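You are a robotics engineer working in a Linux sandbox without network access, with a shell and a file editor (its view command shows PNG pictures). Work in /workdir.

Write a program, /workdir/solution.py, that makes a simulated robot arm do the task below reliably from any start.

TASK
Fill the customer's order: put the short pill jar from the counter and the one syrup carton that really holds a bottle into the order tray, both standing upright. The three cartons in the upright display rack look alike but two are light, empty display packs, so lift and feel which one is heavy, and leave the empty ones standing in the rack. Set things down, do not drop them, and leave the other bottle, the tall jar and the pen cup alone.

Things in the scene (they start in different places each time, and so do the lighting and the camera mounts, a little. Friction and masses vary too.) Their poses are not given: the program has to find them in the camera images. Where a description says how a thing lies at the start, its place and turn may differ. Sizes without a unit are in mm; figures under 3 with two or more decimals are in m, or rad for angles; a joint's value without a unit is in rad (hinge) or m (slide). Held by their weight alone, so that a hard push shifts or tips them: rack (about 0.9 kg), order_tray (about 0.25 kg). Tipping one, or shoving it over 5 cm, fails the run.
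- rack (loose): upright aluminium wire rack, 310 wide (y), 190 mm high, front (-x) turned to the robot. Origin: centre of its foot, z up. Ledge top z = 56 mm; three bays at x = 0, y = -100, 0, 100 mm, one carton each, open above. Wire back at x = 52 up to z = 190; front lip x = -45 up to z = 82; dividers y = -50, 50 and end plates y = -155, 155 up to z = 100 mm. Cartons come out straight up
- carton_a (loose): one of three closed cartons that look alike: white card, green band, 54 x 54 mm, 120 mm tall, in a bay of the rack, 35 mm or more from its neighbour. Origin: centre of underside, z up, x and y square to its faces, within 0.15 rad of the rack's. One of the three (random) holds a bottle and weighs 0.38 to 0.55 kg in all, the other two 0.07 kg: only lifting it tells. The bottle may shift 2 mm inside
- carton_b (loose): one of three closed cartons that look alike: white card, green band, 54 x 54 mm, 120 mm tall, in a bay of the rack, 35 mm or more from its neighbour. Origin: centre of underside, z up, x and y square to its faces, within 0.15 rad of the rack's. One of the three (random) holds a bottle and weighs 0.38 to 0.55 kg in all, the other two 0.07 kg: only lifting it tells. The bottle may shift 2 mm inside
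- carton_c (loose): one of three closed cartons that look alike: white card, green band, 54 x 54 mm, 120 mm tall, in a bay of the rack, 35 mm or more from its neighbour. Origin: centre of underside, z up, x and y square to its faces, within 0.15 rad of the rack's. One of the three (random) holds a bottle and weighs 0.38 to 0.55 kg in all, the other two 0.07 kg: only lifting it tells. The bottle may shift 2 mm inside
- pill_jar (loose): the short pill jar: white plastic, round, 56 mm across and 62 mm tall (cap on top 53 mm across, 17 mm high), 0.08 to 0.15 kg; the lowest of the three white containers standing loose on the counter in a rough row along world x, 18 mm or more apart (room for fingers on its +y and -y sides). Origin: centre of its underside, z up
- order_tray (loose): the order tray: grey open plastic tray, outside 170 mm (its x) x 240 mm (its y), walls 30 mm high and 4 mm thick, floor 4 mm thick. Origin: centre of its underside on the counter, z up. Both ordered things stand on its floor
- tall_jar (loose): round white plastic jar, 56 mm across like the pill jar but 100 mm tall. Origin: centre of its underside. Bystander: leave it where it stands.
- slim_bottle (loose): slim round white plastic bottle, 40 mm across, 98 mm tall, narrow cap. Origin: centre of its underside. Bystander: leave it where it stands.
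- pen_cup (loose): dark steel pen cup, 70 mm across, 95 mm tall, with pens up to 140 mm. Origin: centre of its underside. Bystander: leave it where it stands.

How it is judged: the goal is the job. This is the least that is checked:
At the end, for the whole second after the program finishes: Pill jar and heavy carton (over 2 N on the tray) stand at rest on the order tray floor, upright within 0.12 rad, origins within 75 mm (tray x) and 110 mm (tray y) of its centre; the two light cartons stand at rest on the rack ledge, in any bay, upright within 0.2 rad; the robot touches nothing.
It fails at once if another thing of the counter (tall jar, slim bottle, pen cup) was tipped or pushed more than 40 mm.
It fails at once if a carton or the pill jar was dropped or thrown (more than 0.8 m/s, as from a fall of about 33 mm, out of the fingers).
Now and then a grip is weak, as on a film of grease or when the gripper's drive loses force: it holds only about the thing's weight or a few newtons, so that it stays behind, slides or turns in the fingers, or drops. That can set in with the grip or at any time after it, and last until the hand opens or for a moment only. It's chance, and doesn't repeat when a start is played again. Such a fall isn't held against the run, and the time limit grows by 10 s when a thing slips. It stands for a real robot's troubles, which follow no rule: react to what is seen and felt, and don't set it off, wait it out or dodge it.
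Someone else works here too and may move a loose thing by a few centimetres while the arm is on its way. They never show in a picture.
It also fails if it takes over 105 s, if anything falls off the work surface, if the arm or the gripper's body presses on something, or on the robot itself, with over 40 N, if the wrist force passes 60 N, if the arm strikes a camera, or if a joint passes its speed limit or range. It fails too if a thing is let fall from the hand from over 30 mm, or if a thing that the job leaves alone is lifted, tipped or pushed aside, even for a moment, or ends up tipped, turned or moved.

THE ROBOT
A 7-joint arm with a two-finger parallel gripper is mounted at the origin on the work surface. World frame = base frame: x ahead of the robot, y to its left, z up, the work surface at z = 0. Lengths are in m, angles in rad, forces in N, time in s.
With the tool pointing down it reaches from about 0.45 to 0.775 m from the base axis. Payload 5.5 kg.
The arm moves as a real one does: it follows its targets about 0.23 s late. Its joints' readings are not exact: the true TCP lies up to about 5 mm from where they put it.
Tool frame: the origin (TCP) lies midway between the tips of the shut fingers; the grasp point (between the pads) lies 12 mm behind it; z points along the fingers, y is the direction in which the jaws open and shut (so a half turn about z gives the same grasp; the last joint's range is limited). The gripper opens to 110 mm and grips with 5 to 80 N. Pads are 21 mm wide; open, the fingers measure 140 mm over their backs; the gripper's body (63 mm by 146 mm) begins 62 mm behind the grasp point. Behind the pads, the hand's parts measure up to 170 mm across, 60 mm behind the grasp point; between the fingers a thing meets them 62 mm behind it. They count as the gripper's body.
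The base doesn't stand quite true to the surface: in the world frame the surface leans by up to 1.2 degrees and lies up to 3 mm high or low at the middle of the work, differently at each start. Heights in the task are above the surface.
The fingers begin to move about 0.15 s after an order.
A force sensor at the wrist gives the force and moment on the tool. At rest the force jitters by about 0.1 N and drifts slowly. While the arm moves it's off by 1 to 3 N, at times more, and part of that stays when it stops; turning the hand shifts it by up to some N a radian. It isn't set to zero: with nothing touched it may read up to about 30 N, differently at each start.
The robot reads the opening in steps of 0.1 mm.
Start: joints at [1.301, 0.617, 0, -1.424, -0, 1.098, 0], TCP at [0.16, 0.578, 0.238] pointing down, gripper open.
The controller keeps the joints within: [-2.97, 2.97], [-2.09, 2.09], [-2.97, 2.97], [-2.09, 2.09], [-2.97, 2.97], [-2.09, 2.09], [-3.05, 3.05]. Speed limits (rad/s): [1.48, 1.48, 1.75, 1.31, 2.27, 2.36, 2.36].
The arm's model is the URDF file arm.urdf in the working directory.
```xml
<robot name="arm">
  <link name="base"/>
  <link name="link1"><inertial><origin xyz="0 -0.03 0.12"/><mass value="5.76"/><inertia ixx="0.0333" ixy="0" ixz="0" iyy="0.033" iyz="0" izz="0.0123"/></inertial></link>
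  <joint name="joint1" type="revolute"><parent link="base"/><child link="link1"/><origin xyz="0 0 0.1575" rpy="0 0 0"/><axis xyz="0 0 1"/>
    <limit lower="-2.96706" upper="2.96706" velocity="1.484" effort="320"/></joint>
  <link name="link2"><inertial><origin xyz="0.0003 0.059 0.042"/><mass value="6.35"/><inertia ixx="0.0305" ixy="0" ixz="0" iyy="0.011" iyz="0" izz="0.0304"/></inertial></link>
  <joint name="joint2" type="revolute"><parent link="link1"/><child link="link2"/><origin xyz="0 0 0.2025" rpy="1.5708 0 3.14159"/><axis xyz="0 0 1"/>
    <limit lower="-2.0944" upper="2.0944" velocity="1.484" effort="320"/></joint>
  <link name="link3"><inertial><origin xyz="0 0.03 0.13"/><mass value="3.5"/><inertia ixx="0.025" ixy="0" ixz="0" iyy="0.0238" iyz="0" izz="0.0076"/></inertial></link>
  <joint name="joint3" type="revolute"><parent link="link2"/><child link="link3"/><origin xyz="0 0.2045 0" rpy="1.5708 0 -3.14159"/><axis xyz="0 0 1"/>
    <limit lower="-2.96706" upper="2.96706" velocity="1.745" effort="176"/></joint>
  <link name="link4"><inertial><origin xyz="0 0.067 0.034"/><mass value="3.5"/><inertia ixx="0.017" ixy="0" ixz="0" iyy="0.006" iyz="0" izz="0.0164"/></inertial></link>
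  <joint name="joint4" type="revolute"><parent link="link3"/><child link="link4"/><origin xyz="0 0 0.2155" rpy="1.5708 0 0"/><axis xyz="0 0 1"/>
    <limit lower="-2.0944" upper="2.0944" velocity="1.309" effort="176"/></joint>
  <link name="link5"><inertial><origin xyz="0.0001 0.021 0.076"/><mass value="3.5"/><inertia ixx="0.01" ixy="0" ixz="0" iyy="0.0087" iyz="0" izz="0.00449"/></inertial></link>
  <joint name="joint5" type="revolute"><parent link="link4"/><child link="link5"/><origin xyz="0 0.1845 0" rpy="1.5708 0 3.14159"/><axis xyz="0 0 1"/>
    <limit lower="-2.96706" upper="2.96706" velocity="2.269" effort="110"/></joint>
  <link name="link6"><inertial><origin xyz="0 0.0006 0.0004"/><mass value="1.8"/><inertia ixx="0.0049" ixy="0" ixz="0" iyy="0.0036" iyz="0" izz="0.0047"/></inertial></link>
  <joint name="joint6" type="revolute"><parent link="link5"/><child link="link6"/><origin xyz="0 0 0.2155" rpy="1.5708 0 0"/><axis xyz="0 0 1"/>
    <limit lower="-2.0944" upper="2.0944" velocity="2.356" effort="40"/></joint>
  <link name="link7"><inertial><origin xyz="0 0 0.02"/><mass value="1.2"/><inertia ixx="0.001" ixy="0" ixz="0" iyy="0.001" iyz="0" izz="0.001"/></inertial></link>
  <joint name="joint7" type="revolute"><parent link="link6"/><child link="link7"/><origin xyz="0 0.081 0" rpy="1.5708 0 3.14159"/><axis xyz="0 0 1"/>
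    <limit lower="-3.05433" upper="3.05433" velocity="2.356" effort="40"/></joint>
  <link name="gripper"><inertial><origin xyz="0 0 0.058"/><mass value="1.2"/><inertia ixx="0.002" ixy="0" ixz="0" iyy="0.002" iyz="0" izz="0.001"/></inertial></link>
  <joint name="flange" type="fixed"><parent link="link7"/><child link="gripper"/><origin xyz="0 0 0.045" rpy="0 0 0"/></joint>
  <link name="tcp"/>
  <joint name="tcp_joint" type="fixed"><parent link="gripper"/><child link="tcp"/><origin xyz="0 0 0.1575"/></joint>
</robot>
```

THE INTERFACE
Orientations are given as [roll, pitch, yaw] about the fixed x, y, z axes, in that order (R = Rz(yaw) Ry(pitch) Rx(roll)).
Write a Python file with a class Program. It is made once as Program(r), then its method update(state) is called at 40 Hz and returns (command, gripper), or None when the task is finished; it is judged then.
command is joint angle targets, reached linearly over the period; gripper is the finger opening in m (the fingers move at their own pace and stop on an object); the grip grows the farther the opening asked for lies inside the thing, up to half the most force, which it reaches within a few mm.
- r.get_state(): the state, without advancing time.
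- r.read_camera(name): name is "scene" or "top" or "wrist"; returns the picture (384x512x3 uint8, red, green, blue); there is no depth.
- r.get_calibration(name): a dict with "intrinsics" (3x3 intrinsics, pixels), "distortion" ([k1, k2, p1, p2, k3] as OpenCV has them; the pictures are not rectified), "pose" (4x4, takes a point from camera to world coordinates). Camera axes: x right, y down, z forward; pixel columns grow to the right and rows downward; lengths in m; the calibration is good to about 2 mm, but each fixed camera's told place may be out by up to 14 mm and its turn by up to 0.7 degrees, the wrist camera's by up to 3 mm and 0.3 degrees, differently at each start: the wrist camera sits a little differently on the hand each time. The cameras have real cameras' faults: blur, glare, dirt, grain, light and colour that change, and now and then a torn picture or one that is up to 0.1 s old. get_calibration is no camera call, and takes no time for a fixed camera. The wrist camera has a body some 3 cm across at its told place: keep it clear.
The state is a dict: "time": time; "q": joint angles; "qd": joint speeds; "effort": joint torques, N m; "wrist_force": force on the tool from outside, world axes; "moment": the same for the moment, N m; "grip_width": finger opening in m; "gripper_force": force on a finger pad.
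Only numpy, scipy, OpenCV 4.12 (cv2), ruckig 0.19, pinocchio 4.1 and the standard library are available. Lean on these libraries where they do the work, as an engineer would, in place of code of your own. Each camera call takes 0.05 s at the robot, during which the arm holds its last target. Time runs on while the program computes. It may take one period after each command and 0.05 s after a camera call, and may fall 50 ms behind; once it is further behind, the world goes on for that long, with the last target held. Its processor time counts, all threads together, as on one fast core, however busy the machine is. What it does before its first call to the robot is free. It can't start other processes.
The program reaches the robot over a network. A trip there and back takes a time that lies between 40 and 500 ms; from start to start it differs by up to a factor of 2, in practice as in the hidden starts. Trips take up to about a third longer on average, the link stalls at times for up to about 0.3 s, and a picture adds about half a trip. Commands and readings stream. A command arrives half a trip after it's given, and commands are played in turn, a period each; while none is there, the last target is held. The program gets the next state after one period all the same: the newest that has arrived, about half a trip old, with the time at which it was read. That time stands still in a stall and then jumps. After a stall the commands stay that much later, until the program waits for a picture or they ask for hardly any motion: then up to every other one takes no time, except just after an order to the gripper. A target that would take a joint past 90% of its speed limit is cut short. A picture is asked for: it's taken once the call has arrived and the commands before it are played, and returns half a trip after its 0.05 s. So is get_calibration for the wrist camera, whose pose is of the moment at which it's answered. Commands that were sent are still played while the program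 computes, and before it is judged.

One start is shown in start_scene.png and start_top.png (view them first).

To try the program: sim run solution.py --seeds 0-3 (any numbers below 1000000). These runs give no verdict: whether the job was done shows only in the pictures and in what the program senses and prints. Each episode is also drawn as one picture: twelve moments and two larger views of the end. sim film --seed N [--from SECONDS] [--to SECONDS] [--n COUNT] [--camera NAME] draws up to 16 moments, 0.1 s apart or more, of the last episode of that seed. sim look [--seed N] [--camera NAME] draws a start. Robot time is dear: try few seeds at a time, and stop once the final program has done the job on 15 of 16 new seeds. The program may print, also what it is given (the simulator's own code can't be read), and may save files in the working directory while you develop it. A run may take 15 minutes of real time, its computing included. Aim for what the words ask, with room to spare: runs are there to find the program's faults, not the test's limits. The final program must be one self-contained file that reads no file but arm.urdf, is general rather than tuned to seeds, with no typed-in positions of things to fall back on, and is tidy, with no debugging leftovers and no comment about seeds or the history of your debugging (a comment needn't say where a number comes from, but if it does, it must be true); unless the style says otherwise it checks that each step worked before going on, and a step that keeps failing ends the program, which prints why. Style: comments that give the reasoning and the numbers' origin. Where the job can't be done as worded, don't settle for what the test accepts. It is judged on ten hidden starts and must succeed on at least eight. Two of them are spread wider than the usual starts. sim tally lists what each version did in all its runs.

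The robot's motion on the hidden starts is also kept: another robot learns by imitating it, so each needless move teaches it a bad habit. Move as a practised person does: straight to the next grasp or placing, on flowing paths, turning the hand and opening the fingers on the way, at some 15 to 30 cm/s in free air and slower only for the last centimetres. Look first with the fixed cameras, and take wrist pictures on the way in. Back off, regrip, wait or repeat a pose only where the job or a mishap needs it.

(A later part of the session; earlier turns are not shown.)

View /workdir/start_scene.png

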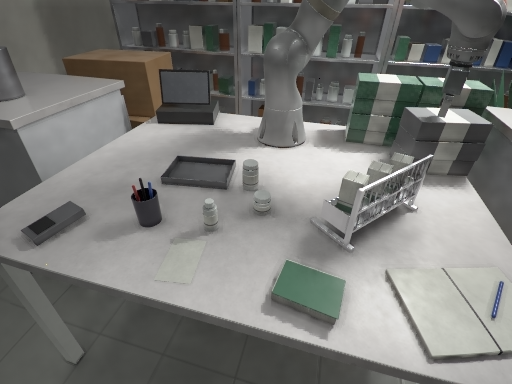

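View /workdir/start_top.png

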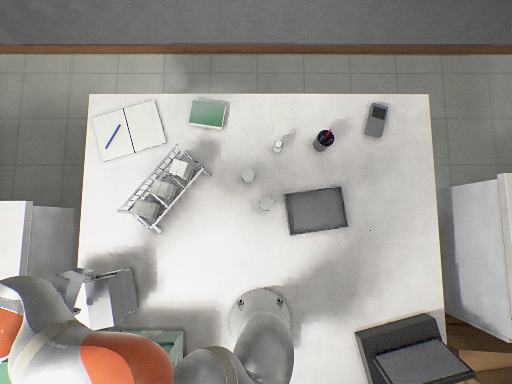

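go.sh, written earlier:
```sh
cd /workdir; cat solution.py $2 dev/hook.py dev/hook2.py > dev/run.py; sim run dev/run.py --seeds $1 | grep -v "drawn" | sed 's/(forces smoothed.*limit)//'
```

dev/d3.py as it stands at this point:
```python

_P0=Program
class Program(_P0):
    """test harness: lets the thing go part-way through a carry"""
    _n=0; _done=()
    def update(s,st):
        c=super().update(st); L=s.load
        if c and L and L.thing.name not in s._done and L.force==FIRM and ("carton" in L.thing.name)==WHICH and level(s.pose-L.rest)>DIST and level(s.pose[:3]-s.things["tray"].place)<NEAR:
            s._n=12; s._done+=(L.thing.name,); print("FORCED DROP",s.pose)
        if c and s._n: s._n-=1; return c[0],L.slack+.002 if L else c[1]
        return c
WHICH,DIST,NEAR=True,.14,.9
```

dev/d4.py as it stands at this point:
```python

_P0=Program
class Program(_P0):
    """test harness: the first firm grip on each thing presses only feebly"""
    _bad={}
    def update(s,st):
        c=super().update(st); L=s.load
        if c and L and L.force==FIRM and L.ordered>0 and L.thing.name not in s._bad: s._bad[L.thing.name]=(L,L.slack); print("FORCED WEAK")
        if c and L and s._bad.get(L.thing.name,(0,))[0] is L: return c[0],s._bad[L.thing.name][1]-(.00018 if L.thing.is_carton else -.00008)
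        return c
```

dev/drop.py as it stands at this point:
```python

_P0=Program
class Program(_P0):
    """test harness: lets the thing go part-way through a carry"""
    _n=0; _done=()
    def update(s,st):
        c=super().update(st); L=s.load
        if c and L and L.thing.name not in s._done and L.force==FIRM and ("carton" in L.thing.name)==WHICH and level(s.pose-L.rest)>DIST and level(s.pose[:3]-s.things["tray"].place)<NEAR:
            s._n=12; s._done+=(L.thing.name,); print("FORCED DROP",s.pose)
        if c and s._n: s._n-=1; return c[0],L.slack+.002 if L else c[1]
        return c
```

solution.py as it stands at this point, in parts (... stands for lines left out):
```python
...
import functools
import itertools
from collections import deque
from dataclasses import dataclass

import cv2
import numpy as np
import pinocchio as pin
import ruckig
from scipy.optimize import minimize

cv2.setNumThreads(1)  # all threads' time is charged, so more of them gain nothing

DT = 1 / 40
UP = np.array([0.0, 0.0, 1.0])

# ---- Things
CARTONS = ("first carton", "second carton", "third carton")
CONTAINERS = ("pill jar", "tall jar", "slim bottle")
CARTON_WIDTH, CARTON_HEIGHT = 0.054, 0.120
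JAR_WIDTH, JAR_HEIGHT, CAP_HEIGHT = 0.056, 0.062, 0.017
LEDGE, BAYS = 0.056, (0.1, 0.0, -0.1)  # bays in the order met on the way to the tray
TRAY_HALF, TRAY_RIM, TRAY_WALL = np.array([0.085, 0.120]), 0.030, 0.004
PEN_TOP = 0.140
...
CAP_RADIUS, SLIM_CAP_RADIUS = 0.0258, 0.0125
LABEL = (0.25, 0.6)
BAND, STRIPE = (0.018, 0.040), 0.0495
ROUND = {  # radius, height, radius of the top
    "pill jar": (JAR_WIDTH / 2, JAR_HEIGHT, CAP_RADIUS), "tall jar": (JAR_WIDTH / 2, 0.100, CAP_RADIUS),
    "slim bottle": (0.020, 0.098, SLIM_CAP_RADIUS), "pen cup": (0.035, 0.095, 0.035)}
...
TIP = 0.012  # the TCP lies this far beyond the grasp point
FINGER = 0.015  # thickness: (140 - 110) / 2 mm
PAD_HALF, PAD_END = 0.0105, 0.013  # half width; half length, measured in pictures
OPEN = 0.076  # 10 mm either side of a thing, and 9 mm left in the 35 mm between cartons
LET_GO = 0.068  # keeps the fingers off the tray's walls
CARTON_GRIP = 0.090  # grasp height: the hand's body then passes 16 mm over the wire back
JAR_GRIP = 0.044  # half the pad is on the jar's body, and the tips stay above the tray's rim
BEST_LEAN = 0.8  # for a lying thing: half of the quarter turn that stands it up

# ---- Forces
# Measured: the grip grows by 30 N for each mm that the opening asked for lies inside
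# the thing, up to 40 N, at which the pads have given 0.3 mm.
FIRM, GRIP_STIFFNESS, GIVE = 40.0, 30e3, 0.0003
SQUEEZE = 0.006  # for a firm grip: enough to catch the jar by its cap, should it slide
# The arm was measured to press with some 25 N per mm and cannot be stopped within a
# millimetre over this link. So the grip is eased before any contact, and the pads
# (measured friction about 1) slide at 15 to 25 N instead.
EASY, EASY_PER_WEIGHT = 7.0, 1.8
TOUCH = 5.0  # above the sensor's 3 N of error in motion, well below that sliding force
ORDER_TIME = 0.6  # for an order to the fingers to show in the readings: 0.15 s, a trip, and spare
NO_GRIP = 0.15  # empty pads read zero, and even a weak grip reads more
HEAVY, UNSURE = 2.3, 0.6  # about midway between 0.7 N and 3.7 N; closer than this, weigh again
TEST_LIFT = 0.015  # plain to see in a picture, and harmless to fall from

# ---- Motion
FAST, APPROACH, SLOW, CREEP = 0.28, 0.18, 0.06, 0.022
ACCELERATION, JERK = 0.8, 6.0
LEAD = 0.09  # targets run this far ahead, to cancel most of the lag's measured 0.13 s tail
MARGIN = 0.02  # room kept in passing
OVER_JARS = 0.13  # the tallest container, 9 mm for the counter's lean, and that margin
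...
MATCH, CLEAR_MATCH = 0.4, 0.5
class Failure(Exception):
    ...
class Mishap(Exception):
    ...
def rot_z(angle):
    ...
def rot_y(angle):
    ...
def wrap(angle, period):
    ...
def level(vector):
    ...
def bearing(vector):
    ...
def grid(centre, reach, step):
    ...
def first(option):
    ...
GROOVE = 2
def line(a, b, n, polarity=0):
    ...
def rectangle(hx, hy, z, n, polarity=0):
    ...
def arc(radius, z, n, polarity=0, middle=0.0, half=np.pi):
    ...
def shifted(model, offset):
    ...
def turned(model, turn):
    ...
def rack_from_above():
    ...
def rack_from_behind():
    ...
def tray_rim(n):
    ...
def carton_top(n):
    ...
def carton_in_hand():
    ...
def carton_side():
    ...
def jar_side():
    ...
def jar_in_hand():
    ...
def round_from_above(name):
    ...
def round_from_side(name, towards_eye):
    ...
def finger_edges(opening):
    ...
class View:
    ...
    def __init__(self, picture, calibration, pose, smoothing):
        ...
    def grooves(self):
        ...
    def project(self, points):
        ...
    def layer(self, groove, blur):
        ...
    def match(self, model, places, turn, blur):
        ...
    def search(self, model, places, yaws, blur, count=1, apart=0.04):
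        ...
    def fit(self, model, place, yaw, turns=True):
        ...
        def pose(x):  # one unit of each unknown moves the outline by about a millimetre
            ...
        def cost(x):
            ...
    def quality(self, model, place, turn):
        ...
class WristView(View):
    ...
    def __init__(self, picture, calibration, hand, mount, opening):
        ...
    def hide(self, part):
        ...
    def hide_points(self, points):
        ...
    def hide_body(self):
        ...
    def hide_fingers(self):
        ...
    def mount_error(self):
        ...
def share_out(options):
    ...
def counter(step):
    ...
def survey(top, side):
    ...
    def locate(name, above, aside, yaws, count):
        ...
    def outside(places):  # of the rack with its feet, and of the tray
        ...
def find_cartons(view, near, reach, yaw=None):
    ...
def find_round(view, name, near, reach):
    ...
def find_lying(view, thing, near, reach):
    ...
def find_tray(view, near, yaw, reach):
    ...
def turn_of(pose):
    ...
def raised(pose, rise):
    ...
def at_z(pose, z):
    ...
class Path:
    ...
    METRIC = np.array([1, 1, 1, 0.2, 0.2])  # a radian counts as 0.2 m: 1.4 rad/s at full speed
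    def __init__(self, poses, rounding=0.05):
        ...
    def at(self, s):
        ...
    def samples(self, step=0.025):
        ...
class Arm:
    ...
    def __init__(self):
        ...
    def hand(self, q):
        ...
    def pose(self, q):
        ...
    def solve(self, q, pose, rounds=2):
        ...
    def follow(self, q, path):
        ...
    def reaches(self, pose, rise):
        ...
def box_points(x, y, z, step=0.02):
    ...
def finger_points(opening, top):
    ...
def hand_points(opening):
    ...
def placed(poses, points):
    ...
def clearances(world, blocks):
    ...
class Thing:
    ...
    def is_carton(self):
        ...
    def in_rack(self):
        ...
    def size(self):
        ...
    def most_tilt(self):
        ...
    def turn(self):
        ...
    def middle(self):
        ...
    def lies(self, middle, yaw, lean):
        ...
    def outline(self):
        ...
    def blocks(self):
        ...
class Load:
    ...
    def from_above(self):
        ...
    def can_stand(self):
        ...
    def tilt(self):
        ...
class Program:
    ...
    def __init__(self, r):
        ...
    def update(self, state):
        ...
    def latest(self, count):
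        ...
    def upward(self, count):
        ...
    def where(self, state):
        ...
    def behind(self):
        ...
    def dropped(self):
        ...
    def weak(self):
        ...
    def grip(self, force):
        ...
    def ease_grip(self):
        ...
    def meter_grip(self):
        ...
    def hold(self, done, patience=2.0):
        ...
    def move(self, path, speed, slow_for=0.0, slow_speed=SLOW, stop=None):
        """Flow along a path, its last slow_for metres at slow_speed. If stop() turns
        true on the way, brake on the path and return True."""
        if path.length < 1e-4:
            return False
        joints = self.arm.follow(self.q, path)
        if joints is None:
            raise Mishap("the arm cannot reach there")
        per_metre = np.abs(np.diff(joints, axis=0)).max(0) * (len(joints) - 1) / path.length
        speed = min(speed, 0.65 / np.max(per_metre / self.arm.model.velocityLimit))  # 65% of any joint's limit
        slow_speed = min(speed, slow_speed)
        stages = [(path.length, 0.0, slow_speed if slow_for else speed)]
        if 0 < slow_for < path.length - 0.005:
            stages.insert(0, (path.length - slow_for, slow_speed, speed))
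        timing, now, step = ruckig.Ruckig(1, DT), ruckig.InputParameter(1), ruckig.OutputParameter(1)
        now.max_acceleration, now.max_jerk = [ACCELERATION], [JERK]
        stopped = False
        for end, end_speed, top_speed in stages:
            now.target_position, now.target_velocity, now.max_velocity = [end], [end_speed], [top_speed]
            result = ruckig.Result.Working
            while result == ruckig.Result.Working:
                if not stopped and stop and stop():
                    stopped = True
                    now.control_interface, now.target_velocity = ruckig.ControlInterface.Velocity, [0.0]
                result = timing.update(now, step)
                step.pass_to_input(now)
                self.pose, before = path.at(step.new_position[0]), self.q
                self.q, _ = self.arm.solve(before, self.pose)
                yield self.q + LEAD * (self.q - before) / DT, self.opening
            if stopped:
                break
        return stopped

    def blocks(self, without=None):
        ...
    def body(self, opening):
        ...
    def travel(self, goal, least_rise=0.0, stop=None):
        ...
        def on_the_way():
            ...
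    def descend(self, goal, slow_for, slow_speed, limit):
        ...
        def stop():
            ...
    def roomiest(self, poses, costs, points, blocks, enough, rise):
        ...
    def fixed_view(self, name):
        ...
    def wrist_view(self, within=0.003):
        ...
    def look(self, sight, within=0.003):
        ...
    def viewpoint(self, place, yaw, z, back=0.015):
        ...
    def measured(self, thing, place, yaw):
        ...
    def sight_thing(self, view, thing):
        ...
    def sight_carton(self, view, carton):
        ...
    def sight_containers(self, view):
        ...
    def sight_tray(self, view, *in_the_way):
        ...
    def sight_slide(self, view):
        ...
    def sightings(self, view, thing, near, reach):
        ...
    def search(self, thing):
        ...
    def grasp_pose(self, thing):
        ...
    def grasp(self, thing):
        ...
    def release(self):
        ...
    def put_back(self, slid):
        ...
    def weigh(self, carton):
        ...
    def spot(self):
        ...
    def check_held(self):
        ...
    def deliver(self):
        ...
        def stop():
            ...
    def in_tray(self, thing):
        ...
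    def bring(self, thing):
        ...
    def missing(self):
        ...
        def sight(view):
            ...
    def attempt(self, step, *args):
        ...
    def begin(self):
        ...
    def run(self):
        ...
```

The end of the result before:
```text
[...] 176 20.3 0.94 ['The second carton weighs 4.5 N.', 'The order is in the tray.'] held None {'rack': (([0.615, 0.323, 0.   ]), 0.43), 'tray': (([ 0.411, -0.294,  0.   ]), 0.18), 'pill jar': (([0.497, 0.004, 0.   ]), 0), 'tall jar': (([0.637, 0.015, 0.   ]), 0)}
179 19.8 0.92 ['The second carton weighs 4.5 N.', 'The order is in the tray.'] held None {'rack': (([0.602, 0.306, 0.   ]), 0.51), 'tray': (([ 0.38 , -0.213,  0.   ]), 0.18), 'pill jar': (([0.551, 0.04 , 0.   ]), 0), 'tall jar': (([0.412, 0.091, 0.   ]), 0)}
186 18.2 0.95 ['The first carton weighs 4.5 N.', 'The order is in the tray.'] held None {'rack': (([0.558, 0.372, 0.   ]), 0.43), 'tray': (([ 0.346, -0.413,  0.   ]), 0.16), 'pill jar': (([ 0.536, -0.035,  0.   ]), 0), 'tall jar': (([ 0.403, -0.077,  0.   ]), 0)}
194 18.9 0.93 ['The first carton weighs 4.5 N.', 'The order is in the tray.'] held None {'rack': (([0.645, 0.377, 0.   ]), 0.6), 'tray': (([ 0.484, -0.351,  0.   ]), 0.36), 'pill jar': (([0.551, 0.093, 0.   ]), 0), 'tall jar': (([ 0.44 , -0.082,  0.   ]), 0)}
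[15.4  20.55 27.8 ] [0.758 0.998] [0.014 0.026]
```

```bash
cd /workdir; python3 - <<'E'
s=open("solution.py").read()
def rep(a,b):
    global s
    assert s.count(a)==1,a
    s=s.replace(a,b)
a=s.index("        per_metre = np.abs("); b=s.index("        timing, now, step =")
s=s[:a]+'''        # Near full reach a joint would pass 60% of its speed limit. The path is timed as if
        # it were that much longer there, so only that stretch is slower.
        s = np.linspace(0, path.length, len(joints))
        share = np.max(np.abs(np.gradient(joints, s, axis=0)) / self.arm.model.velocityLimit, axis=1) * speed
        stretch = gaussian_filter1d(maximum_filter1d(np.maximum(share / 0.6, 1), 3), 1, mode="nearest")
        fine = np.linspace(0, path.length, 500)
        timed = cumulative_trapezoid(np.interp(fine, s, stretch), fine, initial=0)
        stages = [(timed[-1], 0.0, slow_speed if slow_for else speed)]
        if 0 < slow_for < path.length - 0.005:
            stages.insert(0, (np.interp(path.length - slow_for, fine, timed), slow_speed, speed))
'''+s[b:]
rep("path.at(step.new_position[0]), self.q","path.at(np.interp(step.new_position[0], timed, fine)), self.q")
rep("from scipy.optimize import minimize\n","from scipy.integrate import cumulative_trapezoid\nfrom scipy.ndimage import gaussian_filter1d, maximum_filter1d\nfrom scipy.optimize import minimize\n")
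open("solution.py","w").write(s)
E
python3 dev/fuzz.py 100 | sed 's/array//g' | cut -c1-150; awk 'length>120{print FILENAME": "FNR": "length}' solution.py; sed -n 700,1420p solution.py
```

```text
15 22.6 0.9 ['The second carton weighs 4.5 N.', 'The order is in the tray.'] held None {'rack': (([0.6  , 0.361, 0.   ]), 0.66), 'tray': (([ 0.344, -0
28 16.4 0.95 ['The first carton weighs 4.5 N.', 'The order is in the tray.'] held None {'rack': (([0.659, 0.277, 0.   ]), 0.47), 'tray': (([ 0.478, -0
45 21.6 0.92 ['The second carton weighs 4.5 N.', 'The order is in the tray.'] held None {'rack': (([0.645, 0.302, 0.   ]), 0.44), 'tray': (([ 0.348, -
55 18.1 0.91 ['The first carton weighs 4.5 N.', 'The order is in the tray.'] held None {'rack': (([0.636, 0.379, 0.   ]), 0.56), 'tray': (([ 0.404, -0
59 18.7 0.91 ['The first carton weighs 4.5 N.', 'The order is in the tray.'] held None {'rack': (([0.573, 0.364, 0.   ]), 0.49), 'tray': (([ 0.451, -0
67 19.3 0.91 ['The first carton weighs 4.5 N.', 'The order is in the tray.'] held None {'rack': (([0.635, 0.36 , 0.   ]), 0.46), 'tray': (([ 0.369, -0
73 24.8 0.96 ['The third carton weighs 4.5 N.', 'The order is in the tray.'] held None {'rack': (([0.5 , 0.31, 0.  ]), 0.96), 'tray': (([ 0.595, -0.38
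82 19.9 0.92 ['The second carton weighs 4.5 N.', 'The order is in the tray.'] held None {'rack': (([0.573, 0.395, 0.   ]), 0.61), 'tray': (([ 0.395, -
93 24.9 0.98 ['The third carton weighs 4.5 N.', 'The order is in the tray.'] held None {'rack': (([0.6  , 0.181, 0.   ]), 0.92), 'tray': (([ 0.6  , -0
[15.4   21.15  26.175] [0.779 0.98 ] [0.011 0.016]
    def most_tilt(self):
        """How far the hand can lean while standing it in the tray: its body must clear
        the rim, and it holds the carton higher than the jar."""
        return 1.15 if self.is_carton else 0.98

    @property
    def turn(self):
        return rot_z(self.yaw) @ rot_y(self.lean)

    @property
    def middle(self):
        return self.place + self.size[1] / 2 * self.turn[:, 2]

    def lies(self, middle, yaw, lean):
        self.yaw, self.lean = yaw, lean
        self.place = middle - self.size[1] / 2 * self.turn[:, 2]

    def outline(self):
        """World points on the edges of a thing to be picked up."""
        h, height = self.size[0] / 2, self.size[1]
        points = box_points((-h, h), (-h, h), (0, height), 0.03) if self.is_carton else \
            np.vstack([arc(h, z, 12)[:, :3] for z in (0, height)])
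        return self.place + points @ self.turn.T

    def blocks(self):
        """What it takes up, as blocks for clearances()."""
        if self.lean:
            width, height = self.size
            parts = [(height / 2, 0, height / 2, width / 2, 0, self.outline()[:, 2].max() - self.place[2])]
        elif self.name == "rack":  # wire back, front lip, end plates and dividers
            parts = [(0.052, 0, 0, 0.155, 0.006, 0.19), (-0.045, 0, 0, 0.155, 0.002, 0.082)]
            parts += [(0, y, 0.05, 0, 0.002, 0.1) for y in (-0.155, -0.05, 0.05, 0.155)]
        elif self.name == "tray":
            hx, hy = TRAY_HALF - TRAY_WALL / 2
            parts = [(x, 0, 0, hy, TRAY_WALL / 2, TRAY_RIM) for x in (-hx, hx)]
            parts += [(0, y, hx, 0, TRAY_WALL / 2, TRAY_RIM) for y in (-hy, hy)]
        elif self.is_carton:
            parts = [(0, 0, CARTON_WIDTH / 2, CARTON_WIDTH / 2, 0, CARTON_HEIGHT)]
        elif self.name == "pen cup":  # the pens lean out a little
            parts = [(0, 0, 0, 0, ROUND[self.name][0] + 0.01, PEN_TOP)]
        else:
            parts = [(0, 0, 0, 0, *ROUND[self.name][:2])]
        doubt = 0.0 if self.close_up else 0.008  # two of the top camera's pixels
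        return [(*(self.place + rot_z(self.yaw) @ [x, y, 0])[:2], self.yaw, hx, hy, radius + doubt,
                 self.place[2] + top) for x, y, hx, hy, radius, top in parts]


@dataclass
class Load:
    """How the held thing sits in the hand's frame, and how it is gripped."""
    thing: Thing
    points: np.ndarray
    foot: np.ndarray
    axis: np.ndarray
    rest: np.ndarray  # the pose at which it was grasped
    slack: float  # the opening at which the pads would just touch it
    force: float = FIRM
    ordered: float = 0.0  # when that force was ordered
    reached: float = FIRM  # how much of it has been felt
    slid: float = 0.0

    @property
    def from_above(self):
        """Whether it was grasped standing, by an upright hand."""
        return self.rest[4] == 0 and not self.thing.lean

    @property
    def can_stand(self):
        return abs(np.arctan2(self.axis[0], self.axis[2])) < self.thing.most_tilt

    @property
    def tilt(self):
        """The hand's tilt for setting it down: upright if it can be, else flat."""
        upright = -np.arctan2(self.axis[0], self.axis[2])
        return round(upright if self.can_stand else upright - np.sign(upright) * np.pi / 2, 6)


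class Program:
    """The steps are generators: they yield one (joint targets, opening) per period."""

    def __init__(self, r):
        self.r, self.arm = r, Arm()
        self.state, self.recent = None, deque(maxlen=80)
        self.q = self.pose = self.opening = None  # as last ordered
        self.lens, self.mount, self.mount_checked = None, None, False
        self.things, self.load, self.delivered, self.floor_felt = {}, None, [], False
        self.shifts, self.far_error = [], np.zeros(3)
        self.script = self.run()

    def update(self, state):
        self.state = state
        if not self.recent or state["time"] > self.recent[-1]["time"]:  # time stands still in a stall
            self.recent.append(state)
        if self.load:
            self.meter_grip()
        try:
            return next(self.script, None)
        except Failure as why:
            print(f"Stopped: {why}.")
            return None

    # ---- Feeling

    def latest(self, count):
        return list(self.recent)[-count:]

    def upward(self, count):
        """The upward force on the hand: the median of the latest readings."""
        return float(np.median([s["wrist_force"][2] for s in self.latest(count)]))

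    def where(self, state):
        return self.arm.hand(state["q"])[:3, 3]

    def behind(self):
        """How far the hand still is from where it was sent."""
        return np.linalg.norm(self.where(self.state) - self.pose[:3])

    def dropped(self):
        return self.load is not None and all(s["gripper_force"] < NO_GRIP for s in self.latest(5))

    def weak(self):
        """Whether the pads have lost half their force."""
        return all(s["gripper_force"] < self.load.reached / 2 for s in self.latest(3))

    def grip(self, force):
        """Order a grip force, by how far inside the held thing the opening is asked for."""
        self.load.reached = min(self.load.reached, force)
        self.load.force, self.load.ordered = force, self.state["time"]
        self.opening = self.load.slack - (SQUEEZE if force == FIRM else force / GRIP_STIFFNESS)

    def ease_grip(self):
        if self.state["gripper_force"] > FIRM - 2:  # the jar may have slid on to its narrower cap
            self.load.slack = self.state["grip_width"] + GIVE
        self.grip(max(EASY, EASY_PER_WEIGHT * self.load.thing.weight))

    def meter_grip(self):
        """Once an order has had time to act, correct it by the force on the pads."""
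        load, felt, width = self.load, self.state["gripper_force"], self.state["grip_width"]
        load.reached = max(load.reached, min(felt, load.force))
        if load.force < FIRM and self.state["time"] > load.ordered + ORDER_TIME and abs(felt - load.force) > 2.5:
            # The bounds keep a late reading from being answered by letting go, and a weak
            # drive by a deep squeeze that would turn firm when the drive comes back.
            load.slack = width + GIVE if felt > FIRM - 2 else \
                np.clip(self.opening + felt / GRIP_STIFFNESS, width - GIVE / 3, width + GIVE)
            self.grip(load.force)

    # ---- Moving

    def hold(self, done, patience=2.0):
        """Stand still until done(), or for at most patience seconds; returns done()."""
        for _ in range(int(patience / DT)):
            if done():
                return True
            yield self.q, self.opening
        return done()

    def move(self, path, speed, slow_for=0.0, slow_speed=SLOW, stop=None):
        """Flow along a path, its last slow_for metres at slow_speed. If stop() turns
        true on the way, brake on the path and return True."""
        if path.length < 1e-4:
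            return False
        joints = self.arm.follow(self.q, path)
        if joints is None:
            raise Mishap("the arm cannot reach there")
        # Near full reach a joint would pass 60% of its speed limit. The path is timed as if
        # it were that much longer there, so only that stretch is slower.
        s = np.linspace(0, path.length, len(joints))
        share = np.max(np.abs(np.gradient(joints, s, axis=0)) / self.arm.model.velocityLimit, axis=1) * speed
        stretch = gaussian_filter1d(maximum_filter1d(np.maximum(share / 0.6, 1), 3), 1, mode="nearest")
        fine = np.linspace(0, path.length, 500)
        timed = cumulative_trapezoid(np.interp(fine, s, stretch), fine, initial=0)
        stages = [(timed[-1], 0.0, slow_speed if slow_for else speed)]
        if 0 < slow_for < path.length - 0.005:
            stages.insert(0, (np.interp(path.length - slow_for, fine, timed), slow_speed, speed))
        timing, now, step = ruckig.Ruckig(1, DT), ruckig.InputParameter(1), ruckig.OutputParameter(1)
        now.max_acceleration, now.max_jerk = [ACCELERATION], [JERK]
        stopped = False
        for end, end_speed, top_speed in stages:
            now.target_position, now.target_velocity, now.max_velocity = [end], [end_speed], [top_speed]
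            result = ruckig.Result.Working
            while result == ruckig.Result.Working:
                if not stopped and stop and stop():
                    stopped = True
                    now.control_interface, now.target_velocity = ruckig.ControlInterface.Velocity, [0.0]
                result = timing.update(now, step)
                step.pass_to_input(now)
                self.pose, before = path.at(np.interp(step.new_position[0], timed, fine)), self.q
                self.q, _ = self.arm.solve(before, self.pose)
                yield self.q + LEAD * (self.q - before) / DT, self.opening
            if stopped:
                break
        return stopped

    def blocks(self, without=None):
        held = self.load and self.load.thing
        return [b for thing in self.things.values() if thing not in (without, held) for b in thing.blocks()]

    def body(self, opening):
        """Points of the hand and of what it holds."""
        return np.vstack([hand_points(opening), self.load.points]) if self.load else hand_points(opening)

    def travel(self, goal, least_rise=0.0, stop=None):
        """Go to goal by the lowest arch that keeps clear of everything. An empty hand
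        sets its opening on the way."""
        start, points, blocks = self.pose, self.body(OPEN), self.blocks()
        # Any container might have been moved, so always cross above their height.
        low = [max(p[2], OVER_JARS - (points @ turn_of(p).T)[:, 2].min()) for p in (start, goal)]
        low[0] = max(low[0], start[2] + least_rise)
        # The straight line must not pass nearer to the base than the arm can fold.
        middle = (start + goal) / 2
        bulge = min(0.46, level(start), level(goal)) / level(middle)
        middle[:2] *= bulge
        ends = clearances(placed([start, goal], points), blocks)

        def on_the_way():
            if not self.load and self.pose[2] > min(start[2] + 0.02, low[0] - 0.005):
                self.opening = OPEN
            return stop and stop()

        rises = itertools.product(np.arange(0, 0.19, 0.03), np.arange(0, 0.14, 0.045))
        for out, back in sorted(rises, key=lambda h: h[0] + 2 * h[1]):
            vias = [at_z(start, low[0] + out), at_z(goal, low[1] + back)]
            if bulge > 1.01:
                vias.insert(1, at_z(middle, (vias[0][2] + vias[1][2]) / 2))
            path = Path([start, *vias, goal])
            samples = path.samples()
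            # What is already near at either end must be left behind, not grazed.
            near = [gap - 0.003 + 0.25 * level(samples - end)[:, None] for gap, end in zip(ends, (start, goal))]
            clear = np.all(clearances(placed(samples, points), blocks) >= np.minimum(MARGIN, np.minimum(*near)))
            if clear and self.arm.follow(self.q, path) is not None:
                # Short hops have tight corners.
                return (yield from self.move(path, FAST if path.length > 0.2 else APPROACH, stop=on_the_way))
        raise Mishap("there is no clear way")

    def descend(self, goal, slow_for, slow_speed, limit):
        """Swing in over goal and go down to it, unless the hand is pushed up by more than
        limit. Returns the height at which that happened, or None."""
        free, touch = self.upward(6), None

        def stop():
            nonlocal touch
            if touch is None and self.upward(3) - free > limit:
                touch = self.where(self.recent[-2])[2]
            return touch is not None or self.dropped()

        corner = at_z(goal, max(goal[2], self.pose[2] - 0.012))
        if not (yield from self.move(Path([self.pose, corner, goal], 0.035), APPROACH, slow_for, slow_speed, stop)):
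            # The next order takes a trip and more to act, by when the arm has arrived.
            yield from self.hold(lambda: stop() or self.behind() < 0.003)
        return touch

    def roomiest(self, poses, costs, points, blocks, enough, rise):
        """The reachable pose with the most room; with enough of it, the cost decides.
        Costs are in metres of room."""
        world = placed(poses, points)
        around = world[:, :, :2].mean(axis=(0, 1))
        room = clearances(world, [b for b in blocks if level(np.array(b[:2]) - around) < 0.4]
                          + [(*around, 0, 0, 0, 0, -1)]).min(axis=1)
        # The hand's own points come first; they must also stay off the counter.
        room = np.minimum(room, world[:, :len(hand_points(OPEN)), 2].min(axis=1))
        for i in np.argsort(np.array(costs) - np.minimum(room, enough)):
            if room[i] < -0.008:  # more than the blocks' allowances
                break
            if self.arm.reaches(poses[i], rise):
                return poses[i]
        raise Mishap("the hand has no room or reach there")

    # ---- Looking

    def fixed_view(self, name):
        calibration = self.r.get_calibration(name)
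        return View(self.r.read_camera(name), calibration, calibration["pose"], 0.6)

    def wrist_view(self, within=0.003):
        """Readings are a trip old by the time the picture is taken; in that time the last
        3 mm of a move shrink to under one."""
        yield from self.hold(lambda: self.behind() < within)
        picture = self.r.read_camera("wrist")
        state = self.r.get_state()
        view = WristView(picture, self.lens, self.arm.hand(state["q"]), self.mount, state["grip_width"])
< truncated lines 291-452 >
...  yield from self.look(lambda view: self.sight_tray(view, thing))
                return
        raise Failure(f"the {thing.name} is nowhere to be seen")

    # ---- Handling

    def grasp_pose(self, thing):
        """The grasp with most room for the hand and least turning."""
        if thing.in_rack:  # the jaws only fit along the row
            return np.r_[thing.place + CARTON_GRIP * UP, thing.yaw, 0]
        poses, costs = [], []
        if thing.lean:
            # Leaning towards the thing's top, the hand will lean the other way once the
            # thing is upright. Where it cannot lean enough, any grasp serves to lay the
            # thing down in a better direction. The carton's end must stay short of the palm.
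            point = thing.place + (0.08 if thing.is_carton else 0.033) * thing.turn[:, 2]
            lifts = (0.004, 0.014) if thing.is_carton else (0.0, 0.006)
            for side, tilt, lift in itertools.product((1, -1), np.arange(-3, 7) * 0.16, lifts):
                yaw = bearing(point) + wrap(thing.yaw + (side < 0) * np.pi - bearing(point), 2 * np.pi)
                poses.append(np.r_[point + lift * UP, yaw, side * tilt])
                stands = thing.lean - tilt < thing.most_tilt
                cost = 0.005 * abs(tilt - BEST_LEAN) if stands else 0.016 + 0.005 * abs(tilt)
                costs.append(cost + 0.2 * lift + 0.001 * abs(yaw - bearing(point)))
        else:
            point = thing.place + (CARTON_GRIP if thing.is_carton else JAR_GRIP) * UP
            square = bearing(point) + wrap(thing.yaw - bearing(point), np.pi / 2)
            yaws = square + np.pi / 2 * np.arange(-1, 2) if thing.is_carton else np.arange(-1.6, 1.61, 0.1)
            # Leaning is only for what the upright hand cannot reach.
            upright = self.arm.reaches(np.r_[point, square, 0], 0.1)
            for yaw, tilt in itertools.product(yaws, (0,) if upright else (-0.3, 0.3, -0.6, 0.6)):
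                poses.append(np.r_[point, yaw, tilt])
                costs.append(0.004 * abs(yaw - self.pose[3]) + 0.01 * abs(tilt))
        return self.roomiest(poses, costs, hand_points(OPEN), self.blocks(thing), 0.015, 0.1)

    def grasp(self, thing):
        """Come in over a thing, look, go down and close on it. Returns the upward force
        on the empty hand there."""
        # The fingertips pass 28 mm over the wire back, or over the jars.
        height = max(thing.outline()[:, 2].max() + 0.055, OVER_JARS + PAD_END + (0.05 if thing.lean else 0))
        # The hand starts just above a stack of boxes, so its first move begins upwards.
        yield from self.travel(self.viewpoint(thing.middle, self.grasp_pose(thing)[3], height),
                               least_rise=0.0 if self.shifts else 0.03)
        if not (yield from self.look(lambda view: self.sight_thing(view, thing))):
            thing.lost = True
            raise Mishap(f"the {thing.name} is not where it was")
        pose = self.grasp_pose(thing)
        if pose[4] or abs(pose[3] - self.pose[3]) > 0.7:  # too much of a turn to make on the way down
            yield from self.travel(raised(pose, 0.1))
        if (yield from self.descend(pose, 0.015, SLOW, 1.5 * TOUCH)) is not None:
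            raise Mishap(f"the hand met something on its way down to the {thing.name}")
        self.opening, since = thing.size[0] - SQUEEZE, self.state["time"]
        closed = yield from self.hold(lambda: all(s["gripper_force"] > NO_GRIP for s in self.latest(3)), 1.5)
        yield from self.hold(lambda: np.ptp([s["grip_width"] for s in self.latest(2)]) < 0.0003, 0.5)
        if not closed or abs(self.state["grip_width"] - thing.size[0]) > 0.005:
            yield from self.release()
            raise Mishap(f"the fingers did not close squarely on the {thing.name}")
        turn = turn_of(pose)
        self.load = Load(thing, (thing.outline() - pose[:3]) @ turn, (thing.place - pose[:3]) @ turn,
                         thing.turn[:, 2] @ turn, pose, self.state["grip_width"] + GIVE)
        # The arm is at rest while the fingers close, before they touch.
        free = [s for s in self.recent if s["time"] >= since and s["grip_width"] > OPEN - 0.004]
        return np.median([s["wrist_force"][2] for s in free[-6:] or self.latest(1)])

    def release(self):
        self.opening, self.load = LET_GO, None
        if not (yield from self.hold(lambda: self.state["grip_width"] > JAR_WIDTH + 0.003)):
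            raise Failure("the fingers do not open")

    def put_back(self, slid):
        """Stand the held thing where it was grasped and let go. If it slid, the hand goes
        that much less far, short of 4 mm for the picture's error."""
        rest = self.load.rest
        self.ease_grip()
        back = raised(rest, np.clip((slid or 0) - 0.004, 0.0, self.pose[2] - rest[2]))
        yield from self.descend(back, TEST_LIFT, SLOW, TOUCH)
        yield from self.check_held()
        yield from self.release()

    def weigh(self, carton):
        """Lift a carton a little. A heavy one is kept in the hand, a light one put back."""
        if carton.lost:
            yield from self.search(carton)
        free = yield from self.grasp(carton)
        self.grip(16.0)  # several times what the heaviest needs, and quick to ease
        yield from self.move(Path([self.pose, raised(self.pose, TEST_LIFT)]), APPROACH)
        # A heavy carton that stays behind in a weak grip would feel light: see that it rose.
        slid = yield from self.look(self.sight_slide, 0.01)
        since = self.r.get_state()["time"]
        yield from self.hold(lambda: self.state["time"] > since + 0.12 and self.behind() < 0.0005)
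        weight = free - self.upward(5)
        if self.dropped() or (self.weak() if slid is None else slid > 0.005):
            yield from self.put_back(slid)
            raise Mishap(f"the {carton.name} did not come up with the hand")
        print(f"The {carton.name} weighs {weight:.1f} N.")
        sure = abs(weight - HEAVY) > UNSURE or carton.weight != 0
        carton.weight = (weight + (carton.weight or weight)) / 2
        if sure and carton.weight > HEAVY:
            return True
        yield from self.put_back(slid)
        if not sure:
            raise Mishap(f"the {carton.name}'s weight is unclear")
        return False

    def spot(self):
        """The hand's pose for setting the held thing down in the tray: the carton at the
        end away from the jars, and the jar 124 mm from it, where the hand fits between."""
        load, tray, blocks = self.load, self.things["tray"], self.blocks()
        near_end = np.sign((self.things["tall jar"].place - tray.place) @ rot_z(tray.yaw)[:, 1])
        wish = near_end * (-0.066 if load.thing.is_carton else 0.058)
        turns = (0, -0.4, 0.4, -0.8, 0.8, -1.57, 1.57) if load.from_above else np.arange(-7, 5) * np.pi / 6
        # The carton should also leave the jar its place, by standing square and at its end.
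        strict = load.thing.is_carton and load.can_stand
        poses, costs, retakes = [], [], []
        for turn in turns:
            hand = np.r_[tray.place, tray.yaw + turn, load.tilt]
            points = load.points @ turn_of(hand).T
            hand[:3] -= [*points.mean(0)[:2], points[:, 2].min() - TRAY_WALL]
            cost = 0.003 * abs(hand[3] - self.pose[3]) + 0.002 * abs(turn) + strict * 0.006 * abs(wrap(turn, np.pi / 2))
            retake = np.r_[hand[:3], bearing(turn_of(hand) @ load.axis), BEST_LEAN]
            if not (load.can_stand or self.arm.reaches(retake, 0.1)):
                continue
            for x, share in itertools.product((0, -0.02, 0.02, -0.04, 0.04), (1, 1.15, 0.75, 0, -1)):
                shift = np.r_[rot_z(tray.yaw) @ [x, share * wish, 0], 0, 0]
                poses.append(hand + shift)
                retakes.append(retake + shift)
                costs.append(cost + 0.1 * abs(x) + (0.015 if strict else 0.004) * abs(share - 1))
        if not poses:
            raise Mishap("the hand has no room or reach there")
        if not load.can_stand:  # it is laid down to be taken again, so that grasp needs room too
            room = clearances(placed(retakes, hand_points(OPEN)), blocks).min(axis=1)
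            costs = costs - 2 * np.minimum(room, 0.008)
        return self.roomiest(poses, costs, self.body(LET_GO), blocks, 0.008, OVER_JARS)

    def check_held(self):
        """If the fingers are empty, note where the thing left them and ask for another try."""
        if self.dropped():
            load, thing = self.load, self.load.thing
            state = next((s for s in reversed(self.recent) if s["gripper_force"] > NO_GRIP), self.recent[0])
            below = self.where(state) + turn_of(self.pose) @ load.foot
            # It leaves the pads after 30 to 45 mm of sliding: up to there it just stayed behind.
            if level(below - thing.place) > 0.01 or below[2] - thing.place[2] > 0.06:
                thing.place, thing.lean, thing.lost = below * [1, 1, 0], 0.0, True
            yield from self.release()
            raise Mishap(f"the {thing.name} slipped out of the fingers")

    def deliver(self):
        """Carry the held thing to the tray and stand it there."""
        load, thing, tray = self.load, self.load.thing, self.things["tray"]
        weak_at_once = False

        def stop():
            # A grip that is weak before the thing has left its place is better taken anew.
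            # Later the tray is the nearest safe place, so the carry goes on.
            nonlocal weak_at_once
            weak_at_once |= self.weak() and level(self.pose - load.rest) < 0.005
            return weak_at_once or self.dropped()

        self.grip(FIRM)
        yield from self.travel(raised(self.spot(), OVER_JARS - TRAY_WALL), stop=stop)
        if weak_at_once:
            slid = self.sight_slide((yield from self.wrist_view())) if load.from_above else None
            yield from self.check_held()
            yield from self.put_back(slid)
            raise Mishap(f"the grip on the {thing.name} is weak")
        yield from self.check_held()
        self.ease_grip()
        if load.from_above or not tray.close_up:  # a leaning hand's camera faces away
            view = yield from self.wrist_view()
            if load.from_above and (slid := self.sight_slide(view)) is not None and slid > 0.002:
                load.points, load.foot = (p - (slid - load.slid) * UP for p in (load.points, load.foot))
                load.slid = slid
            if not (self.sight_tray(view) or (yield from self.look(self.sight_tray)) or tray.close_up):
                raise Mishap("the wrist camera does not show the tray")
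        # The floor's height is known to 9 mm from pictures and to 4 mm once felt; a
        # thing picked up lying sits less surely in the hand.
        doubt = (0.005 if self.floor_felt else 0.009) + (0.006 if thing.lean else 0)
        pose, beyond = self.spot(), doubt + 0.008
        touch = yield from self.descend(raised(pose, -beyond), doubt + beyond, CREEP, TOUCH)
        yield from self.check_held()
        if touch is not None and touch > pose[2] + doubt + 0.009:
            yield from self.move(Path([self.pose, at_z(self.pose, pose[2] + OVER_JARS)]), APPROACH, stop=self.dropped)
            yield from self.check_held()
            raise Mishap(f"the {thing.name} met something above the tray's floor")
        thing.place = pose[:3] + turn_of(pose) @ load.foot
        if touch is not None and not thing.lean:
            thing.place[2] += touch - pose[2]
            tray.place[2], self.floor_felt = thing.place[2] - TRAY_WALL, True
        thing.yaw, thing.lean = (pose[3], 0.0) if load.can_stand else (bearing(turn_of(pose) @ load.axis), np.pi / 2)
        yield from self.release()
        # In a weak grip it meets the floor without force; then only a look can tell.
        if touch is None:
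            thing.lost = True
            raise Mishap(f"the {thing.name} was not felt to stand")

    def in_tray(self, thing):
        tray = self.things["tray"]
        offset = (thing.place - tray.place) @ rot_z(tray.yaw)
        return not thing.lean and np.all(np.abs(offset[:2]) < TRAY_HALF - 0.02)

    def bring(self, thing):
        """Get a thing into the tray, from wherever it is now."""
        if thing.lost:
            yield from self.search(thing)
        if self.load or not self.in_tray(thing):
            if not self.load:
                yield from self.grasp(thing)
            yield from self.deliver()
        if thing.lean:
            raise Mishap(f"the {thing.name} still lies, and needs a new grasp")
        self.delivered.append(thing)

    def missing(self):
        """Rise clear of the tray and look: which of the delivered things do not stand in it?"""
        tray = self.things["tray"]
        yield from self.travel(self.viewpoint(tray.place, self.pose[3], 0.25, 0.025))
        unseen = list(self.delivered)

        def sight(view):
            unseen[:] = [t for t in unseen if not self.sightings(view, t, t.place, 0.02)]
            return None if unseen else True

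        yield from self.look(sight)
        return unseen

    def attempt(self, step, *args):
        """Run a step; after a mishap, run it again from how things are then."""
        for _ in range(6):
            try:
                return (yield from step(*args))
            except Mishap as what:
                why = str(what)
                print(f"Mishap: {why}.")
        raise Failure(f"after six tries, {why}")

    def begin(self):
        layout = survey(self.fixed_view("top"), self.fixed_view("scene"))
        self.things = {name: Thing(name, *found) for name, found in layout.items()}
        yield self.q, self.opening

    def run(self):
        self.q, self.opening = self.state["q"].copy(), self.state["grip_width"]
        self.pose = self.arm.pose(self.q)
        self.lens = self.r.get_calibration("wrist")
        self.mount = np.linalg.inv(self.arm.hand(self.q)) @ self.lens["pose"]
        yield from self.attempt(self.begin)

        # If all three feel light, one was misjudged: go back along the row.
        for name in CARTONS + CARTONS[1::-1]:
            carton = self.things[name]
            carton.weight = 0.0
            if (yield from self.attempt(self.weigh, carton)):
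                break
        else:
            raise Failure("no carton is heavy")

        wanted = [carton, self.things["pill jar"]]
        for _ in range(3):
            for thing in wanted:
                yield from self.attempt(self.bring, thing)
            wanted = yield from self.attempt(self.missing)
            for thing in wanted:
                print(f"Mishap: the {thing.name} does not stand where it was put.")
                self.delivered.remove(thing)
                thing.lost = True
            if not wanted:
                print("The order is in the tray.")
                return
        raise Failure("the order cannot be confirmed in the tray")
```

```bash
cd /workdir; python3 - <<'E'
s=open("solution.py").read()
def rep(a,b):
    global s
    assert s.count(a)==1,a
    s=s.replace(a,b)
rep('''# the thing, up to 40 N, at which the pads have given 0.3 mm.
FIRM, GRIP_STIFFNESS, GIVE = 40.0, 30e3, 0.0003
''','''# the thing, up to 40 N, at which the pads have given 0.3 mm on a carton, 0.5 mm on the jar.
FIRM, GRIP_STIFFNESS, CARTON_GIVE, JAR_GIVE = 40.0, 30e3, 0.0003, 0.0005
''')
rep("EASY, EASY_PER_WEIGHT = 7.0, 1.8\n","EASY, EASY_PER_WEIGHT, EASY_MOST = 7.0, 1.8, 16.0\n")
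a=s.index("    def dropped(self)"); b=s.index("    # ---- Moving")
s=s[:a]+'''    def dropped(self):
        """Whether the fingers have closed to the opening asked for and feel nothing."""
        return self.load is not None and self.state["grip_width"] < self.opening + 0.001 and \\
            all(s["gripper_force"] < NO_GRIP for s in self.latest(5))

    def weak(self):
        """Whether the pads have lost half their force."""
        return all(s["gripper_force"] < self.load.reached / 2 for s in self.latest(3))

    def slack(self):
        """The opening at which the pads would just touch the held thing. It is read anew
        each time, since the jar may have slid on to its narrower cap."""
        return self.state["grip_width"] + self.load.thing.give * self.state["gripper_force"] / FIRM

    def grip(self, force, slack=None):
        """Order a grip force, by how far inside the held thing the opening is asked for."""
        load = self.load
        load.force, load.ordered, load.reached = force, self.state["time"], min(load.reached, force)
        self.opening = load.thing.size[0] - SQUEEZE if force == FIRM else \\
            (slack or self.slack()) - force / GRIP_STIFFNESS

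    def ease_grip(self):
        """A grip that is weak already is only kept from turning firm again."""
        self.grip(EASY_MOST if self.weak() else max(EASY, EASY_PER_WEIGHT * self.load.thing.weight))

    def meter_grip(self):
        """Once an order has had time to act, correct it by the force on the pads."""
        load, felt = self.load, self.state["gripper_force"]
        load.reached = max(load.reached, min(felt, load.force))
        if load.force < FIRM and self.state["time"] > load.ordered + ORDER_TIME and abs(felt - load.force) > 2.5:
            # The bounds, about a step of the width reading, keep a late reading from being
            # answered by letting go, and a weak drive by a deep squeeze.
            slack = np.clip(self.opening + felt / GRIP_STIFFNESS, self.slack() - 0.00015, self.slack() + 0.00015)
            self.grip(load.force, slack)

'''+s[b:]
rep("    slack: float  # the opening at which the pads would just touch it\n","")
rep('thing.turn[:, 2] @ turn, pose, self.state["grip_width"] + GIVE)','thing.turn[:, 2] @ turn, pose)')
rep('''    @property
    def most_tilt(self):''','''    @property
    def give(self):
        return CARTON_GIVE if self.is_carton else JAR_GIVE

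    @property
    def most_tilt(self):''')
rep('''        free, touch = self.upward(6), None

        def stop():
            nonlocal touch
''','''        free, touch, eased = self.upward(6), None, False

        def stop():
            nonlocal touch, eased
            # The grip is eased late, so that a greasy one has only a short way to let fall:
            # 50 mm take the arm about the 0.3 s that the fingers need.
            if self.load and not eased and self.pose[2] < goal[2] + slow_for + 0.05:
                self.ease_grip()
                eased = True
''')
rep('''        rest = self.load.rest
        self.ease_grip()
''','''        rest = self.load.rest
''')
rep('''        yield from self.check_held()
        self.ease_grip()
''','''        yield from self.check_held()
''')
rep("        self.grip(16.0)  # several times what the heaviest needs, and quick to ease\n","        self.grip(EASY_MOST)  # several times what the heaviest needs, and safe for putting back\n")
rep('''        around = world[:, :, :2].mean(axis=(0, 1))
        room = clearances(world, [b for b in blocks if level(np.array(b[:2]) - around) < 0.4]
                          + [(*around, 0, 0, 0, 0, -1)]).min(axis=1)
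''','''        room = clearances(world, blocks).min(axis=1)
''')
rep('''        # The hand starts just above a stack of boxes, so its first move begins upwards.
        yield from self.travel(self.viewpoint(thing.middle, self.grasp_pose(thing)[3], height),
                               least_rise=0.0 if self.shifts else 0.03)
''','''        try:
            yaw = self.grasp_pose(thing)[3]
        except Mishap:  # seen from afar, the room may look tighter than it is
            yaw = bearing(thing.place)
        # The hand starts just above a stack of boxes, so its first move begins upwards.
        yield from self.travel(self.viewpoint(thing.middle, yaw, height), least_rise=0.0 if self.shifts else 0.03)
''')
rep('''            cost = 0.003 * abs(hand[3] - self.pose[3]) + 0.002 * abs(turn) + strict * 0.006 * abs(wrap(turn, np.pi / 2))
''','''            cost = 0.003 * abs(hand[3] - self.pose[3]) + 0.002 * abs(turn)
            if strict:
                cost += 0.006 * abs(wrap(turn, np.pi / 2))
''')
rep('''        if load.from_above or not tray.close_up:  # a leaning hand's camera faces away
            view = yield from self.wrist_view()
''','''        if load.from_above or not tray.close_up:  # a leaning hand's camera faces away
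            view = yield from self.wrist_view()
''')
rep('''        thing.yaw, thing.lean = (pose[3], 0.0) if load.can_stand else (bearing(turn_of(pose) @ load.axis), np.pi / 2)
''','''        thing.yaw = pose[3] if load.can_stand else bearing(turn_of(pose) @ load.axis)
        thing.lean = 0.0 if load.can_stand else np.pi / 2
''')
open("solution.py","w").write(s)
E
sed -i 's/L.slack+.002/L.thing.size[0]+.002/' dev/drop.py; (cat dev/drop.py; echo "WHICH,DIST,NEAR=True,.14,.9") > dev/d3.py
cat > dev/d5.py <<'E'

_P0=Program
class Program(_P0):
    """test harness: the first grip on each carton presses only feebly"""
    _bad={}
    def update(s,st):
        c=super().update(st); L=s.load
        if c and L and L.thing.is_carton and L.thing.name not in s._bad: s._bad[L.thing.name]=L; print("FORCED WEAK")
        if c and L and s._bad.get(L.thing.name) is L: return c[0],.05414
        return c
E
python3 dev/fuzz.py 20 | tail -1; bash dev/go.sh 20 dev/d3.py | grep -v "find_round [ts]"; bash dev/go.sh 16 dev/d5.py | grep -v "find_round [ts]"
```

```text
[16.575 22.725 25.8  ] [0.781 0.903] [0.013 0.018]
seed 20: ran (44.71 s, 1.38 s of it while the program computed)
  peaks : {'wrist_N': 23.59, 'joint_speed': 0.6}; upsets: ['pill_jar was moved 26 mm at 13.3 s']
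  printed:
    log 26
    3.40   find_cartons  [(0.68, ([ 4, 11, -3]), 1.29)] 51ms
    6.53 The first carton weighs 0.8 N.
    9.18   find_cartons  [(0.67, ([0, 6, 2]), 4.3)] 66ms
    12.27 The second carton weighs 4.4 N.
    13.13 FORCED DROP [0.4801 0.0452 0.22   1.2149 0.    ]
    14.83 Mishap: the second carton slipped out of the fingers.
    16.92   find_lying  [(0.65, ([  11, -169,    3]), 4.94, 1.57), (0.55, ([  12, -159,   14]), 4.92, 1.72), (0.47, ([  19, -167,    2]), 4.95, 1.57)] 271ms
    16.92   find_cartons  [(0.55, ([  14, -140,  -22]), 1.78)] 159ms
    16.92   find_cartons  [(0.62, ([96, 62, -1]), 1.34)] 95ms
    20.06   find_tray  [(0.8, ([-3,  4, -8]), -0.16)] 32ms
    22.36   find_lying  [(0.77, ([ 0,  0, -3]), 4.95, 1.57), (0.76, ([ 1,  0, -1]), 4.95, 1.57), (0.65, ([ 0,  4, -7]), 4.96, 1.72)] 138ms
    22.36   find_round pill jar [(0.66, ([-21,  18,  -4]), 0.0), (0.36, ([-14,   7,  -2]), 0.0)] 19ms
    26.01   grasped [ 0.498  -0.1378  0.0313 -1.3338  0.64  ] 0.053792999999999994
    30.46   touch 9.6 [ 0.3982 -0.4127  0.0563 -1.7323 -0.9308] grip 11.8
    34.61   find_round pill jar [(0.63, ([ 1, -2,  3]), 0.0), (0.63, ([ 1, -2,  3]), 0.0)] 31ms
    36.97   grasped [ 0.4238 -0.0735  0.0427 -0.6     0.    ] 0.055340999999999994
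    38.93   find_tray  [(0.57, ([ 2,  7, -2]), -0.16)] 19ms
    40.92   touch 4.7 [ 0.4197 -0.2869  0.0277 -0.1577  0.    ] grip 9.0
    42.93   find_cartons  [(0.79, ([ 0,  3, 10]), 1.41)] 55ms
    42.93   find_round pill jar [(0.86, ([0, 0, 9]), 0.0), (0.86, ([0, 0, 9]), 0.0)] 19ms
    42.93 The order is in the tray.
1 run
seed 16: ran (37.41 s, 0.74 s of it while the program computed)
  peaks : {'wrist_N': 20.49, 'joint_speed': 0.37}; upsets: ['pill_jar was moved 20 mm at 4.6 s']
  printed:
    log 27
    3.17   find_cartons  [(0.74, ([ 4, 14,  2]), 4.4)] 51ms
    5.11 FORCED WEAK
    5.56   slide 0.012999999999999977
    6.23 Mishap: the first carton slipped out of the fingers.
    7.16   find_cartons  [(0.66, ([0, 0, 0]), 1.26)] 79ms
    10.29 The first carton weighs 0.7 N.
    12.72   find_cartons  [(0.7, ([-1,  0,  0]), 4.33)] 43ms
    14.62 FORCED WEAK
    15.07   slide 0.012999999999999977
    16.19 Mishap: the second carton did not come up with the hand.
    17.17   find_cartons  [(0.67, ([0, 0, 1]), 1.19)] 55ms
    19.90 The second carton weighs 4.5 N.
    23.13   find_tray  [(0.74, ([11, -3,  1]), 0.05)] 27ms
    25.04   touch 3.4 [ 0.4711 -0.3679  0.0814  0.0456  0.    ] grip 6.5
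    27.73   find_round pill jar [(0.62, ([17, -3,  2]), 0.0), (0.62, ([17, -3,  2]), 0.0), (0.41, ([ 20,  -5, -10]), 0.0)] 35ms
    29.78   grasped [ 0.5287  0.0032  0.0461 -0.1     0.    ] 0.055340999999999994
    31.76   find_tray  [(0.59, ([ 1, 11, -4]), 0.03)] 23ms
    33.86   touch -3.8 [ 0.4681 -0.2325  0.0427  0.03    0.    ] grip 8.6
    35.73   find_cartons  [(0.74, ([-1,  3, 12]), 0.04)] 59ms
    35.73   find_round pill jar [(0.77, ([ 0,  1, 11]), 0.0)] 27ms
    35.73 The order is in the tray.
1 run
```

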